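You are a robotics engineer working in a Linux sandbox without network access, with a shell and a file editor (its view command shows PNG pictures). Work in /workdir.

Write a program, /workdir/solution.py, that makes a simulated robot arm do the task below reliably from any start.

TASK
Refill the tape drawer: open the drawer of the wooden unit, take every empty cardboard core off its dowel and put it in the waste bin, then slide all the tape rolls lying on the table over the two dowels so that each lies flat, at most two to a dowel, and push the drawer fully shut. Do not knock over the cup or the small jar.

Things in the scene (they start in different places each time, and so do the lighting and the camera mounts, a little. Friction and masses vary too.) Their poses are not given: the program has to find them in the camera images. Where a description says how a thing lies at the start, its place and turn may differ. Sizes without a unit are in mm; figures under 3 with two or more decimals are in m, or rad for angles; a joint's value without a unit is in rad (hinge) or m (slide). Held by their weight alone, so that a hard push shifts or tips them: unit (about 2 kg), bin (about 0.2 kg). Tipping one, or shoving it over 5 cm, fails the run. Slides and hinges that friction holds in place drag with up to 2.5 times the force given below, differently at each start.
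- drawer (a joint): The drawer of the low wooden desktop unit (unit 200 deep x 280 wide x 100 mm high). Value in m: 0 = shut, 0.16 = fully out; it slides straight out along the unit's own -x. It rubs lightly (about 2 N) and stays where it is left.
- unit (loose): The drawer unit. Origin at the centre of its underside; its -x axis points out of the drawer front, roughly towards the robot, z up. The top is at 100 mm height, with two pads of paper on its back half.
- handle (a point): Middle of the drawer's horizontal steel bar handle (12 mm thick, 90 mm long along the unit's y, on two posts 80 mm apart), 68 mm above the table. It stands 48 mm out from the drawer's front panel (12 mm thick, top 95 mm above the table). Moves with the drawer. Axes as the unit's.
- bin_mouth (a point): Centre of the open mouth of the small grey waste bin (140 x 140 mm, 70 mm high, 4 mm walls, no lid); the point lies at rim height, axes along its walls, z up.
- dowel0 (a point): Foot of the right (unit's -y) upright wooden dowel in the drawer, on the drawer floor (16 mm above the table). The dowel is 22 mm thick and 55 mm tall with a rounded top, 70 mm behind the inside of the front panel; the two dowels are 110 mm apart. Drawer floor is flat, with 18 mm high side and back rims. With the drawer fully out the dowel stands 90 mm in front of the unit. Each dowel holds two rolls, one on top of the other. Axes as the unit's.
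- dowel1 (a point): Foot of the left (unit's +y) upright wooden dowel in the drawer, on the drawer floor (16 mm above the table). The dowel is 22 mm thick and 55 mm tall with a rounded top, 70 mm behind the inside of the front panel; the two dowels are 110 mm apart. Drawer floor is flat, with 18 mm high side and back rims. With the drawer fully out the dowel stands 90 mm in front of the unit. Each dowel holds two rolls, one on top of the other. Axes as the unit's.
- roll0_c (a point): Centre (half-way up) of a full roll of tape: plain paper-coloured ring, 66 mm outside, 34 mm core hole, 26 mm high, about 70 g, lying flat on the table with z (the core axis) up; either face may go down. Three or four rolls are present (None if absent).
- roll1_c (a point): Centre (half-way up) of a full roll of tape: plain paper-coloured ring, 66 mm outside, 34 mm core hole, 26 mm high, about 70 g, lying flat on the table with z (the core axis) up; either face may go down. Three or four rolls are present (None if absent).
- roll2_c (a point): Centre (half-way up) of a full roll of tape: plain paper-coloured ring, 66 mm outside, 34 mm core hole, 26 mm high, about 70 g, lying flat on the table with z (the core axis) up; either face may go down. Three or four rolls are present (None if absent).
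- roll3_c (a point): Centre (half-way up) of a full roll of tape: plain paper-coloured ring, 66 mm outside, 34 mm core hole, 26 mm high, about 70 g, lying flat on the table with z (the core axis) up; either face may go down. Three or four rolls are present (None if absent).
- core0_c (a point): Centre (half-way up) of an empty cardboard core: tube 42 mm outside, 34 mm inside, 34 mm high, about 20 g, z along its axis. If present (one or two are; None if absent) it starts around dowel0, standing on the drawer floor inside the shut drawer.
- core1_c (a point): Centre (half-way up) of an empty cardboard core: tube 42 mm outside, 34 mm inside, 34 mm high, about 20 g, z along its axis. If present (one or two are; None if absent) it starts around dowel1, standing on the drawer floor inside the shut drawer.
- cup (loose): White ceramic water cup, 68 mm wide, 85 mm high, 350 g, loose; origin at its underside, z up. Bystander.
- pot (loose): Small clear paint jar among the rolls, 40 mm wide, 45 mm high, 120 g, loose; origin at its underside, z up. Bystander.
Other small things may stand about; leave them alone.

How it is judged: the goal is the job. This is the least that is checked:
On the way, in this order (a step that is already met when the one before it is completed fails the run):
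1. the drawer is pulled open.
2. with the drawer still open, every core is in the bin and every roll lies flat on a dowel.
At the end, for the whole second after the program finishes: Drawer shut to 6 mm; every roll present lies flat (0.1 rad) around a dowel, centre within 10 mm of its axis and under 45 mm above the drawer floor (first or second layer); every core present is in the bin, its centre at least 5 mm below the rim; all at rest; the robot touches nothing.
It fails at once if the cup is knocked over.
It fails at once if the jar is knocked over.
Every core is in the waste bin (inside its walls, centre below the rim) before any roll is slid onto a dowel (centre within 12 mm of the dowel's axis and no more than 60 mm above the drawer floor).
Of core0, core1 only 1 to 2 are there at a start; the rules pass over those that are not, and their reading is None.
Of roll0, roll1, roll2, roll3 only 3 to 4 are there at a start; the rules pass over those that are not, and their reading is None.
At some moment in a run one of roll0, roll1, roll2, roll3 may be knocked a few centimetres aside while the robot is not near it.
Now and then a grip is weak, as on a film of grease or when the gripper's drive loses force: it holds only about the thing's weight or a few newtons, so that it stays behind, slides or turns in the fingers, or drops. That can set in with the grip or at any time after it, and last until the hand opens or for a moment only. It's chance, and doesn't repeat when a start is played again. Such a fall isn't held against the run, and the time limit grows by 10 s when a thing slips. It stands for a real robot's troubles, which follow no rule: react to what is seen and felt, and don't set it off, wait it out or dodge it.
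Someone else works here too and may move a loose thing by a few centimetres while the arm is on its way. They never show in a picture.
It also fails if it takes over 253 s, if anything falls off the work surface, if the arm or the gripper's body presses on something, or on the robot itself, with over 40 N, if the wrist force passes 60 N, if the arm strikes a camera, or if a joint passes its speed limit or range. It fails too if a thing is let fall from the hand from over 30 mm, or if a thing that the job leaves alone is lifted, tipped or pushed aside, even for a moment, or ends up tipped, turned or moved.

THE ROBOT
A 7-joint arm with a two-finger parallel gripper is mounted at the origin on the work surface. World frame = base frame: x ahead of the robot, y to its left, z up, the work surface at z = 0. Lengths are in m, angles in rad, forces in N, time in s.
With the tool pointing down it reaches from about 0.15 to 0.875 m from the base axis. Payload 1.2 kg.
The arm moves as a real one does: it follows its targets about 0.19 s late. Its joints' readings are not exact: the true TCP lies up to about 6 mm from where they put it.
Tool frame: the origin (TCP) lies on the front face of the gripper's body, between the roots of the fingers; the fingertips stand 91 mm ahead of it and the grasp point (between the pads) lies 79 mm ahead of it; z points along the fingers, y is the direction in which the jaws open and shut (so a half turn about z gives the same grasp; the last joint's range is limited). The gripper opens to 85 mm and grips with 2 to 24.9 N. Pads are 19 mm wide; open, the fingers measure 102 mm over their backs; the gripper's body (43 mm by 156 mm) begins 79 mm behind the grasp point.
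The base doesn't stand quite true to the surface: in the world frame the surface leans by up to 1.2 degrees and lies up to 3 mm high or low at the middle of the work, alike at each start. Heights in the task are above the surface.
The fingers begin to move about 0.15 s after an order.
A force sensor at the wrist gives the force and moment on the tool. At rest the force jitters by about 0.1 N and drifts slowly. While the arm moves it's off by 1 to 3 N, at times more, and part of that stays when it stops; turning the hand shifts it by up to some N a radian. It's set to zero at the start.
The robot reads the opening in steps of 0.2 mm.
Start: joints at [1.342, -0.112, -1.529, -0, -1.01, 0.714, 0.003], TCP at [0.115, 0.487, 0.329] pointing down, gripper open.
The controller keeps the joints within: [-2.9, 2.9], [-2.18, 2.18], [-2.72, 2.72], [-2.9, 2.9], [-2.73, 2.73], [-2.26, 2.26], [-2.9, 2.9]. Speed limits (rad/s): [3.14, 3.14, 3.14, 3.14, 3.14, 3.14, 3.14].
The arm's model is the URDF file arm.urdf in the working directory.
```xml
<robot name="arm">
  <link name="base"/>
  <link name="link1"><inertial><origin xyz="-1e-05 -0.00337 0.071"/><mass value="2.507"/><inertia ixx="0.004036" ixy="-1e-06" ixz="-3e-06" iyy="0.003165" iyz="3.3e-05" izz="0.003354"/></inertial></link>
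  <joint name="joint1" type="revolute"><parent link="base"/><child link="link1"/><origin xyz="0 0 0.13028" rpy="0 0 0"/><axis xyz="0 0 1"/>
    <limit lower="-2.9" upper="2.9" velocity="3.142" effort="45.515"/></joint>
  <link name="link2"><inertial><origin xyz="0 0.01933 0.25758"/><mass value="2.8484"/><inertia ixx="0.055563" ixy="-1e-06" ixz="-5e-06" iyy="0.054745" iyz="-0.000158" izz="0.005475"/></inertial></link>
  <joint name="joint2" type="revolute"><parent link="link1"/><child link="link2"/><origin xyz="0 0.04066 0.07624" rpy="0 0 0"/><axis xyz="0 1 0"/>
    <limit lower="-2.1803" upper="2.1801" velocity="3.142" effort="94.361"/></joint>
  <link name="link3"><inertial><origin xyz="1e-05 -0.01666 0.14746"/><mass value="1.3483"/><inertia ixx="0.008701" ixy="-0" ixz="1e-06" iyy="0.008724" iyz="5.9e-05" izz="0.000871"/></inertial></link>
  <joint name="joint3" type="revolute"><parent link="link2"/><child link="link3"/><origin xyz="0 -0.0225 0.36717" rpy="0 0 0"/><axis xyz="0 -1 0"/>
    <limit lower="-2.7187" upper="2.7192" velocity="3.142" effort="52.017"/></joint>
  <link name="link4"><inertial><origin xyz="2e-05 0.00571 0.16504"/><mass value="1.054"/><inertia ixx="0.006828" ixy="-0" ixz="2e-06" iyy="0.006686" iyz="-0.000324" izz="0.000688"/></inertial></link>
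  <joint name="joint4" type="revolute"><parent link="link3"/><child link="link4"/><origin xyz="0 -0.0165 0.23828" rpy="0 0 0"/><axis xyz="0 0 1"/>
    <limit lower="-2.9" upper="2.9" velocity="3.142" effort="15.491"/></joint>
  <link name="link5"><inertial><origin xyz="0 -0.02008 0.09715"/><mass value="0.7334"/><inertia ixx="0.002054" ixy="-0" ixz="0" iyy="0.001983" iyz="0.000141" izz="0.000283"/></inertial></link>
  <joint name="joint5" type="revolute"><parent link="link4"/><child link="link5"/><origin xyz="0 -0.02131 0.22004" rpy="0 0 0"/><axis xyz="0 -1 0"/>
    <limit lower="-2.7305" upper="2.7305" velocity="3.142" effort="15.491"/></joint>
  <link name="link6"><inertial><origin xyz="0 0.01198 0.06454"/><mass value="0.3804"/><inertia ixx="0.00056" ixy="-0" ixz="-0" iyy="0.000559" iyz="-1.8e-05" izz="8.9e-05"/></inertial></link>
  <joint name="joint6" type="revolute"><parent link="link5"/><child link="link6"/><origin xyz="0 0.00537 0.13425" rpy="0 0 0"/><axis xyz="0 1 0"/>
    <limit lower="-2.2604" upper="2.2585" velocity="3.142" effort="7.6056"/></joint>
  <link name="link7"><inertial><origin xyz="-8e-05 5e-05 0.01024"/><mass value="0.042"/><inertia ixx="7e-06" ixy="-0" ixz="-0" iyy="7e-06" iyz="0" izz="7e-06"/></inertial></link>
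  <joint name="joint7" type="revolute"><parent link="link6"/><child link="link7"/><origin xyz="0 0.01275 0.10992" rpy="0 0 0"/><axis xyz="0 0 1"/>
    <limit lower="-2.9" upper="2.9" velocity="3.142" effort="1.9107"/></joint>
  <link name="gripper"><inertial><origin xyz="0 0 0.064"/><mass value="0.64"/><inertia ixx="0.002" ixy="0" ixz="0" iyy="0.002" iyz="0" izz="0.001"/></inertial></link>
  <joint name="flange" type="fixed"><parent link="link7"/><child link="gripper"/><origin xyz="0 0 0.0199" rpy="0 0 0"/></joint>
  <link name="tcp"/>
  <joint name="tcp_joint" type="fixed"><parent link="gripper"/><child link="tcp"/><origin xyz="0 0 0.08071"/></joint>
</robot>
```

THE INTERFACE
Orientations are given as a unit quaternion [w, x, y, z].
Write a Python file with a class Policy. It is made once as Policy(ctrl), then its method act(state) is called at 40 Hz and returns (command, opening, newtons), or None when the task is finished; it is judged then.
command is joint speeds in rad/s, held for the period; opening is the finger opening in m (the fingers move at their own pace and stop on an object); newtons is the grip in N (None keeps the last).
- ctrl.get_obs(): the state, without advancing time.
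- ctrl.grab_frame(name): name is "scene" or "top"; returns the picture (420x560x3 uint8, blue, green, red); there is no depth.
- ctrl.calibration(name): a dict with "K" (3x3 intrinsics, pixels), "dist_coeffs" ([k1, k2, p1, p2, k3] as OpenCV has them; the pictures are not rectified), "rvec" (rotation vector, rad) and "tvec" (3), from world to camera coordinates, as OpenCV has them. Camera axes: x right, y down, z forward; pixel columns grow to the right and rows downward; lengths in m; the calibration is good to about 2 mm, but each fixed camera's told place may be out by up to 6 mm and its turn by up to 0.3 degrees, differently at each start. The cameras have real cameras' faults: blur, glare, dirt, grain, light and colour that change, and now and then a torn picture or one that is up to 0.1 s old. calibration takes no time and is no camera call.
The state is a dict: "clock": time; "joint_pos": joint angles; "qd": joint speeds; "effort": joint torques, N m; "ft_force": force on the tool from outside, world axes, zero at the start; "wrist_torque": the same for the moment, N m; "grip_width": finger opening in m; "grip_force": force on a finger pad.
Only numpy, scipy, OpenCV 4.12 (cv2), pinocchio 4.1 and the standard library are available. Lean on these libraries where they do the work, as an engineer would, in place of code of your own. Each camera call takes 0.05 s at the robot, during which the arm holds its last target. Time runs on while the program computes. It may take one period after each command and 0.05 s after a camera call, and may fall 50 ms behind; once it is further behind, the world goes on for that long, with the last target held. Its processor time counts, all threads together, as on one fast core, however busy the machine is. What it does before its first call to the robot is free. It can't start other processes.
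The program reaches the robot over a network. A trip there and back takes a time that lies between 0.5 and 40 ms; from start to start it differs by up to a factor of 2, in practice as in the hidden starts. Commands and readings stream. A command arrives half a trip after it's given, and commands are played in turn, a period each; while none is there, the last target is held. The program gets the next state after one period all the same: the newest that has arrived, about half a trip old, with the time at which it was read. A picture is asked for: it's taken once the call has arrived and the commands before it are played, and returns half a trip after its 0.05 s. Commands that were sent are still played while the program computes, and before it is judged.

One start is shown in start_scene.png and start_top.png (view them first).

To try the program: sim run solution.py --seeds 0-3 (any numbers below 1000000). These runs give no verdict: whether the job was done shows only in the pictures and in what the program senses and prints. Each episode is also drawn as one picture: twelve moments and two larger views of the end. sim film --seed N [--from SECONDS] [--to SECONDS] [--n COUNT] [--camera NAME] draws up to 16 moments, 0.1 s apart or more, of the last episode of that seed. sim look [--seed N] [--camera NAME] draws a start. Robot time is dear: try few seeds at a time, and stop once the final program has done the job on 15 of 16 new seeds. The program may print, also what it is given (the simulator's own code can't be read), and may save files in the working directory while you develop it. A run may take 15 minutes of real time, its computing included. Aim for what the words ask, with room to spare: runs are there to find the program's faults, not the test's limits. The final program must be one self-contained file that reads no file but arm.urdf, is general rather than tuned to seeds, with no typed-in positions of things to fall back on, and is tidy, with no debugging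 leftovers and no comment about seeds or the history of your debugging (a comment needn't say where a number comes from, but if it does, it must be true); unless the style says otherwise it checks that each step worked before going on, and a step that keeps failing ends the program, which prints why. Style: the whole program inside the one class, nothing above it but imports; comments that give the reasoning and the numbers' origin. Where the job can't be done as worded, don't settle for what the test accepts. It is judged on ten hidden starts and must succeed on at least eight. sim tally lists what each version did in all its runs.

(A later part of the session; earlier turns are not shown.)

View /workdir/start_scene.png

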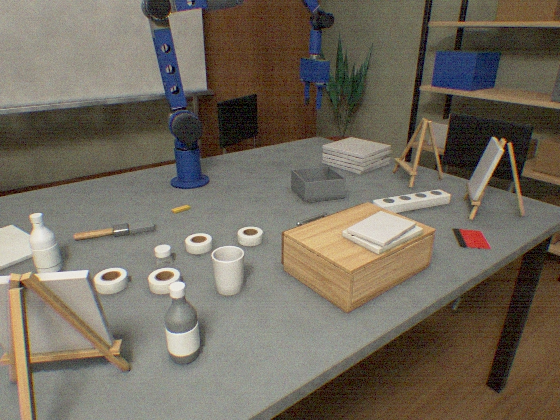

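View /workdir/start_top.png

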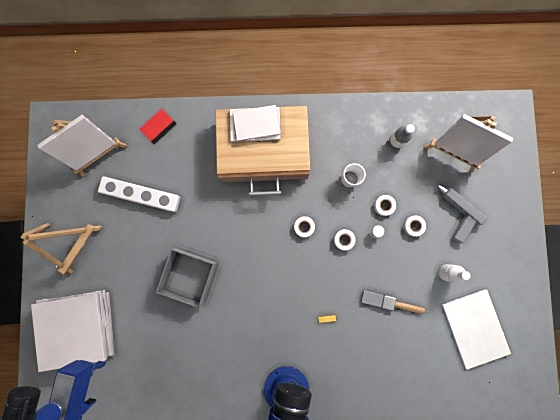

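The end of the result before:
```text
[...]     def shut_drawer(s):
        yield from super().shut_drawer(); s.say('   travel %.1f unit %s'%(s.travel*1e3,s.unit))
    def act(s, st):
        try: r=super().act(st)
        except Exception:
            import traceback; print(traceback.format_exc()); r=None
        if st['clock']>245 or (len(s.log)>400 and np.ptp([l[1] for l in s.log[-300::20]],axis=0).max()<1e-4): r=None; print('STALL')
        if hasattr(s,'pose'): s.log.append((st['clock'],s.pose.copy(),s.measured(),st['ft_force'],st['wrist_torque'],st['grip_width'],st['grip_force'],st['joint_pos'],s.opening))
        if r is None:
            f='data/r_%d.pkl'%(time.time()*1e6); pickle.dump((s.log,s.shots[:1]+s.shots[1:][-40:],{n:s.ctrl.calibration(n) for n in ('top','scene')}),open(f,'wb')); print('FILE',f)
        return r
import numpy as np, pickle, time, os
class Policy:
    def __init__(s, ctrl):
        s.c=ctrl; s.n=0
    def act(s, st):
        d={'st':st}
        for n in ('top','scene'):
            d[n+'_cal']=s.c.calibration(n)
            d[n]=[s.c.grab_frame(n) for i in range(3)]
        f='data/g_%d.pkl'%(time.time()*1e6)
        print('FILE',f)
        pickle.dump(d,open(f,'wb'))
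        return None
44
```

```bash
cd /workdir && ls data | head -50; ls data/* -d | wc -l; find . -name '*.pkl' | wc -l; cat dev/off.py; echo ----; cat dev/st.py | head -40; echo ----; sim tally | tail -30; md5sum solution.py
```

```text
e_1799218882105.pkl
run0.pkl
run1.pkl
run103.pkl
run11.pkl
run12.pkl
run123.pkl
run13.pkl
run130.pkl
run18.pkl
run2.pkl
run20.pkl
run21.pkl
run3.pkl
run4.pkl
run5.pkl
run6.pkl
run7.pkl
run8.pkl
run9.pkl
s00.pkl
s01.pkl
s02.pkl
s03.pkl
s04.pkl
s05.pkl
s06.pkl
s07.pkl
s08.pkl
s09.pkl
s10.pkl
s11.pkl
s12.pkl
s13.pkl
s14.pkl
s15.pkl
s16.pkl
s17.pkl
s18.pkl
s19.pkl
s20.pkl
s21.pkl
s22.pkl
s23.pkl
44
44
import sys,pickle,time,numpy as np,cv2
sys.path.insert(0,'/workdir')
from solution import Policy
np.set_printoptions(precision=3,suppress=True,linewidth=200)
class C:
    def __init__(s,cal): s.cal=cal
    def calibration(s,n): return s.cal[n]
    def grab_frame(s,n):
        i=[k for k,f in enumerate(s.frames) if f[0]==n][0]; return s.frames.pop(i)[1]
def start(i):
    d=pickle.load(open('data/s%02d.pkl'%i,'rb')); c=C({n:d[n+'_cal'] for n in ('top','scene')}); c.frames=[(n,f) for n in ('top','scene') for f in d[n]]
    p=Policy(c); p.state=d['st']; p.first_look(); return p
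def run(i):
    log,shots,cal=pickle.load(open('data/run%d.pkl'%i,'rb')); c=C(cal); p=Policy(c); p.state=shots[0]['st']; c.frames=list(shots[0]['frames']); p.first_look(); return p,log,shots
def goto(p,s):
    p.state=s['st']; p.ctrl.frames=list(s['frames']); p.shoot(); p.unit=s['unit']; p.travel=s['travel']; p.stack=s['stack']; p.track_unit()
if __name__=='__main__':
  ims=[]
  for i in range(24):
    t=time.process_time(); p=start(i); t=time.process_time()-t; p.measure_travel(); p.bin0=p.bin
    print(i,'%.2f'%t,p.unit,p.bin,'%.1f'%(p.travel*1e3),len(p.rolls),p.needed_turn(),[(s.kind,round(s.score,2)) for s in p.stands])
    p.travel=.157; im=cv2.resize(p.top.img.astype('uint8'),None,fx=2,fy=2); P=lambda q:(2*p.project(p.top,np.array(q))+.5).round().astype(int)
    for x,y,r,z in p.obstacles(): cv2.circle(im,P([x,y,z]).tolist(),int(r*660),(0,0,255),1)
    for r in p.rolls:
        yaw,room=p.best_jaws(r.xy,0,r)
        for a in (1,-1): cv2.polylines(im,[P(p.placed([*r.xy,yaw],[[a*x,y,.01] for x,y in ((.0415,-.01),(.0415,.01),(.051,.01),(.051,-.01))]))],True,(0,255,0),2)
        cv2.putText(im,'%d'%(room*1e3),P([*r.xy,.026]).tolist(),0,.5,(255,0,0),2)
        p.pose=np.r_[r.xy,0,0]; via,z=p.route(p.dowel(0)); cv2.polylines(im,[P([[*r.xy,0],[*via,0],[*p.dowel(0),0]])],False,(255,255,0) if z<.15 else (255,0,255),1)
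    ims.append(cv2.resize(im[180:680,200:1000],None,fx=.75,fy=.75,interpolation=cv2.INTER_AREA))
  for k in range(2): cv2.imwrite('pics/m%d.png'%k,np.vstack([np.hstack(ims[12*k+j:12*k+j+3]) for j in range(0,12,3)]))
----
from off import *
import glob
from plot import plot
d=pickle.load(open('data/s04.pkl','rb'))
def strip(L,W,z):
    c=[(-W/2,-L/2,z),(W/2,-L/2,z),(W/2,L/2,z),(-W/2,L/2,z)]
    return lambda cam: Policy.wire(list(zip(c,c[1:]+c[:1])),.012)
p=start(4); best=[]
for z in (.02,.025,.03,.035,.04):
  for L in (.24,.245,.25,.255,.26,.265):
    for W in (.05,.055,.06,.065):
      q,s=p.find_box(p.cams,strip(L,W,z),np.array([.6,.46,-.25]),.03,.1,.005); best.append((s,z,L,W,q))
best.sort(key=lambda b:-b[0]); print(*best[:5],sep='\n'); _,z,L,W,_=best[0]
ims=[]
for f in sorted(glob.glob('looks/*.png')):
    im=cv2.imread(f); c=C({n:d[n+'_cal'] for n in ('top','scene')}); c.frames=[(n,im) for n in ('top','scene') for _ in range(3)]
    p=Policy(c); p.state=d['st']; p.shoot()
    p.unit,s=p.find_box([p.top],p.unit_wire,np.array([.7,.1,0]),(.15,.2),.24,.01)
    b,sb=p.find_box([p.top],p.bin_wire,np.array([.38,.38,0]),.15,.78,.008)
    st,ss=p.find_box([p.top],strip(L,W,z),np.array([.6,.46,-.25]),.1,.3,.008)
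    rolls=[xy for xy,_ in p.peaks(p.ring_map(p.top,p.roll_shape(0,.038),*p.VIEW),p.VIEW[0],.68)]
    lo=np.array([.3,-.45]); jar=next(p.peaks(p.ring_map(p.top,p.ROUND['jar'],lo,np.array([.75,.05])),lo,-1))[0]
    def ov(pts,r):
        q=p.placed([0,0,-p.unit[2]],np.c_[np.array(pts)[:,:2]-p.unit[:2],np.zeros(len(pts))])
        k=(q[:,0]-r<-.1)&(q[:,0]+r>-.27)
        return (round((.138-(abs(q[k,1])-r)).max()*1e3),round((q[k&(abs(q[:,1])-r<.14),0]+r+.27).max(initial=0)*1e3)) if k.any() else (-99,0)
    o=dict(strip=ov(p.placed(st,strip(L,W,z)(0)[0]),0),bin=ov(p.placed(b,p.wire(p.square(.07,0),.005)[0]),0),roll=ov(rolls,.033) if rolls else (-99,0),jar=ov([jar],.02))
    bad={k:v for k,v in o.items() if v[0]>-4}
    if bad.keys()-{'roll'} or ss<.6: print(f,bad,p.unit,st,'%.2f %.2f %.2f'%(s,sb,ss))
    if bad.keys()-{'roll'}: cv2.putText(im,f[6:9],(100,100),0,.7,(0,0,255),2); ims.append(im[70:320,70:420])
ims+=[ims[0]*0]*(-len(ims)%5)
cv2.imwrite('pics/m.png',np.vstack([np.hstack(ims[i:i+5]) for i in range(0,len(ims),5)]))
----
versions 1-1: 2 runs
version 2, dev/grab.py: 24 runs, on seeds 0-23; peak wrist force 0 N, highest fall 0 mm, largest shift of a thing to be left alone 0 mm
version 3, dev/explore.py: 1 runs, on seeds 4; peak wrist force 13 N, highest fall 0 mm, largest shift of a thing to be left alone 0 mm
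version 4, dev/w.py: 2 runs, on seeds 4-5; peak wrist force 2 N, highest fall 0 mm, largest shift of a thing to be left alone 0 mm
version 5, dev/w.py: 2 runs, on seeds 4-5; peak wrist force 22 N, highest fall 1 mm, largest shift of a thing to be left alone 0 mm
version 6, dev/w.py: 4 runs, on seeds 0,5,11-12; peak wrist force 9 N, highest fall 4 mm, largest shift of a thing to be left alone 0 mm
version 7, dev/w.py: 4 runs, on seeds 1,3,9,21; peak wrist force 10 N, highest fall 2 mm, largest shift of a thing to be left alone 0 mm
version 8, dev/w.py: 4 runs, on seeds 2,6-8; peak wrist force 50 N, highest fall 79 mm, largest shift of a thing to be left alone 0 mm
version 9, dev/w.py: 2 runs, on seeds 18,20; peak wrist force 7 N, highest fall 5 mm, largest shift of a thing to be left alone 0 mm
version 10, dev/w.py: 1 runs, on seeds 20; peak wrist force 6 N, highest fall 6 mm, largest shift of a thing to be left alone 0 mm
version 11, dev/w.py: 4 runs, on seeds 13,103,123,130; peak wrist force 10 N, highest fall 4 mm, largest shift of a thing to be left alone 0 mm
version 12, dev/w.py: 2 runs, on seeds 2,7; peak wrist force 8 N, highest fall 77 mm, largest shift of a thing to be left alone 0 mm
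version 13, solution.py as it stands: 16 runs, on seeds 1000-1015; peak wrist force 10 N, highest fall 4 mm, largest shift of a thing to be left alone 0 mm
072efe5d8714dc053b7cfa008067d48d  solution.py
```

```bash
cd /workdir && ls looks | wc -l && cat > dev/blk.py <<'E'
from off import *
import glob
d=pickle.load(open('data/s04.pkl','rb'))
n=bad=0
for f in sorted(glob.glob('looks/*.png'))+['pics/look_105.png']:
    im=cv2.imread(f); c=C({k:d[k+'_cal'] for k in ('top','scene')}); c.frames=[(k,im) for k in ('top','scene') for _ in range(3)]
    p=Policy(c); p.state=d['st']; p.shoot()
    p.unit,s=p.find_box([p.top],p.unit_wire,np.array([.7,.1,0]),(.15,.2),.24,.01)
    p.bin,sb=p.find_box([p.top],p.bin_wire,np.array([.38,.33,0]),.2,.78,.008)
    t=p.bystanders(()); ang=np.arange(-30,31)/100
    g=np.array([(p.sweep_gap(p.turned_unit(a),t[:,:2])-t[:,2]).min() for a in ang])
    n+=1
    if g[30]<0.002: print(f,'gap0 %.0f best %.0f mm'%(g[30]*1e3,g.max()*1e3),p.unit,p.bin,round(s,2),round(sb,2))
print(n)
E
PYTHONPATH=dev python3 dev/blk.py
```

```text
100
Traceback (most recent call last):
  File "/workdir/dev/blk.py", line 1, in <module>
    from off import *
  File "/workdir/dev/off.py", line 1, in <module>
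    import sys,pickle,time,numpy as np,cv2
ModuleNotFoundError: No module named 'cv2'
```

```bash
cd /workdir && head -5 dev/ends.py; which -a python python3; echo "PP=$PYTHONPATH"; python3 dev/blk.py
```

```text
import sys,glob,cv2,numpy as np
ims=[]
for s in sys.argv[1:]:
    f=max(glob.glob('pics/film_*_%s.png'%s),key=lambda f:int(f.split('_')[1])); im=cv2.imread(f)[675:,:600][90:400,40:560].copy(); cv2.putText(im,s,(5,20),0,.7,(0,0,255),2); ims.append(im)
ims+=[ims[0]*0]*(-len(ims)%4)
/bin/python
/bin/python3
looks/150.png gap0 -3 best 33 mm [ 0.762  0.114 -0.048] [ 0.428  0.276 -0.016] 0.8 0.68
pics/look_105.png gap0 -43 best -30 mm [ 0.66  0.15 -0.08] [ 0.37   0.272 -0.179] 0.93 0.75
101
```

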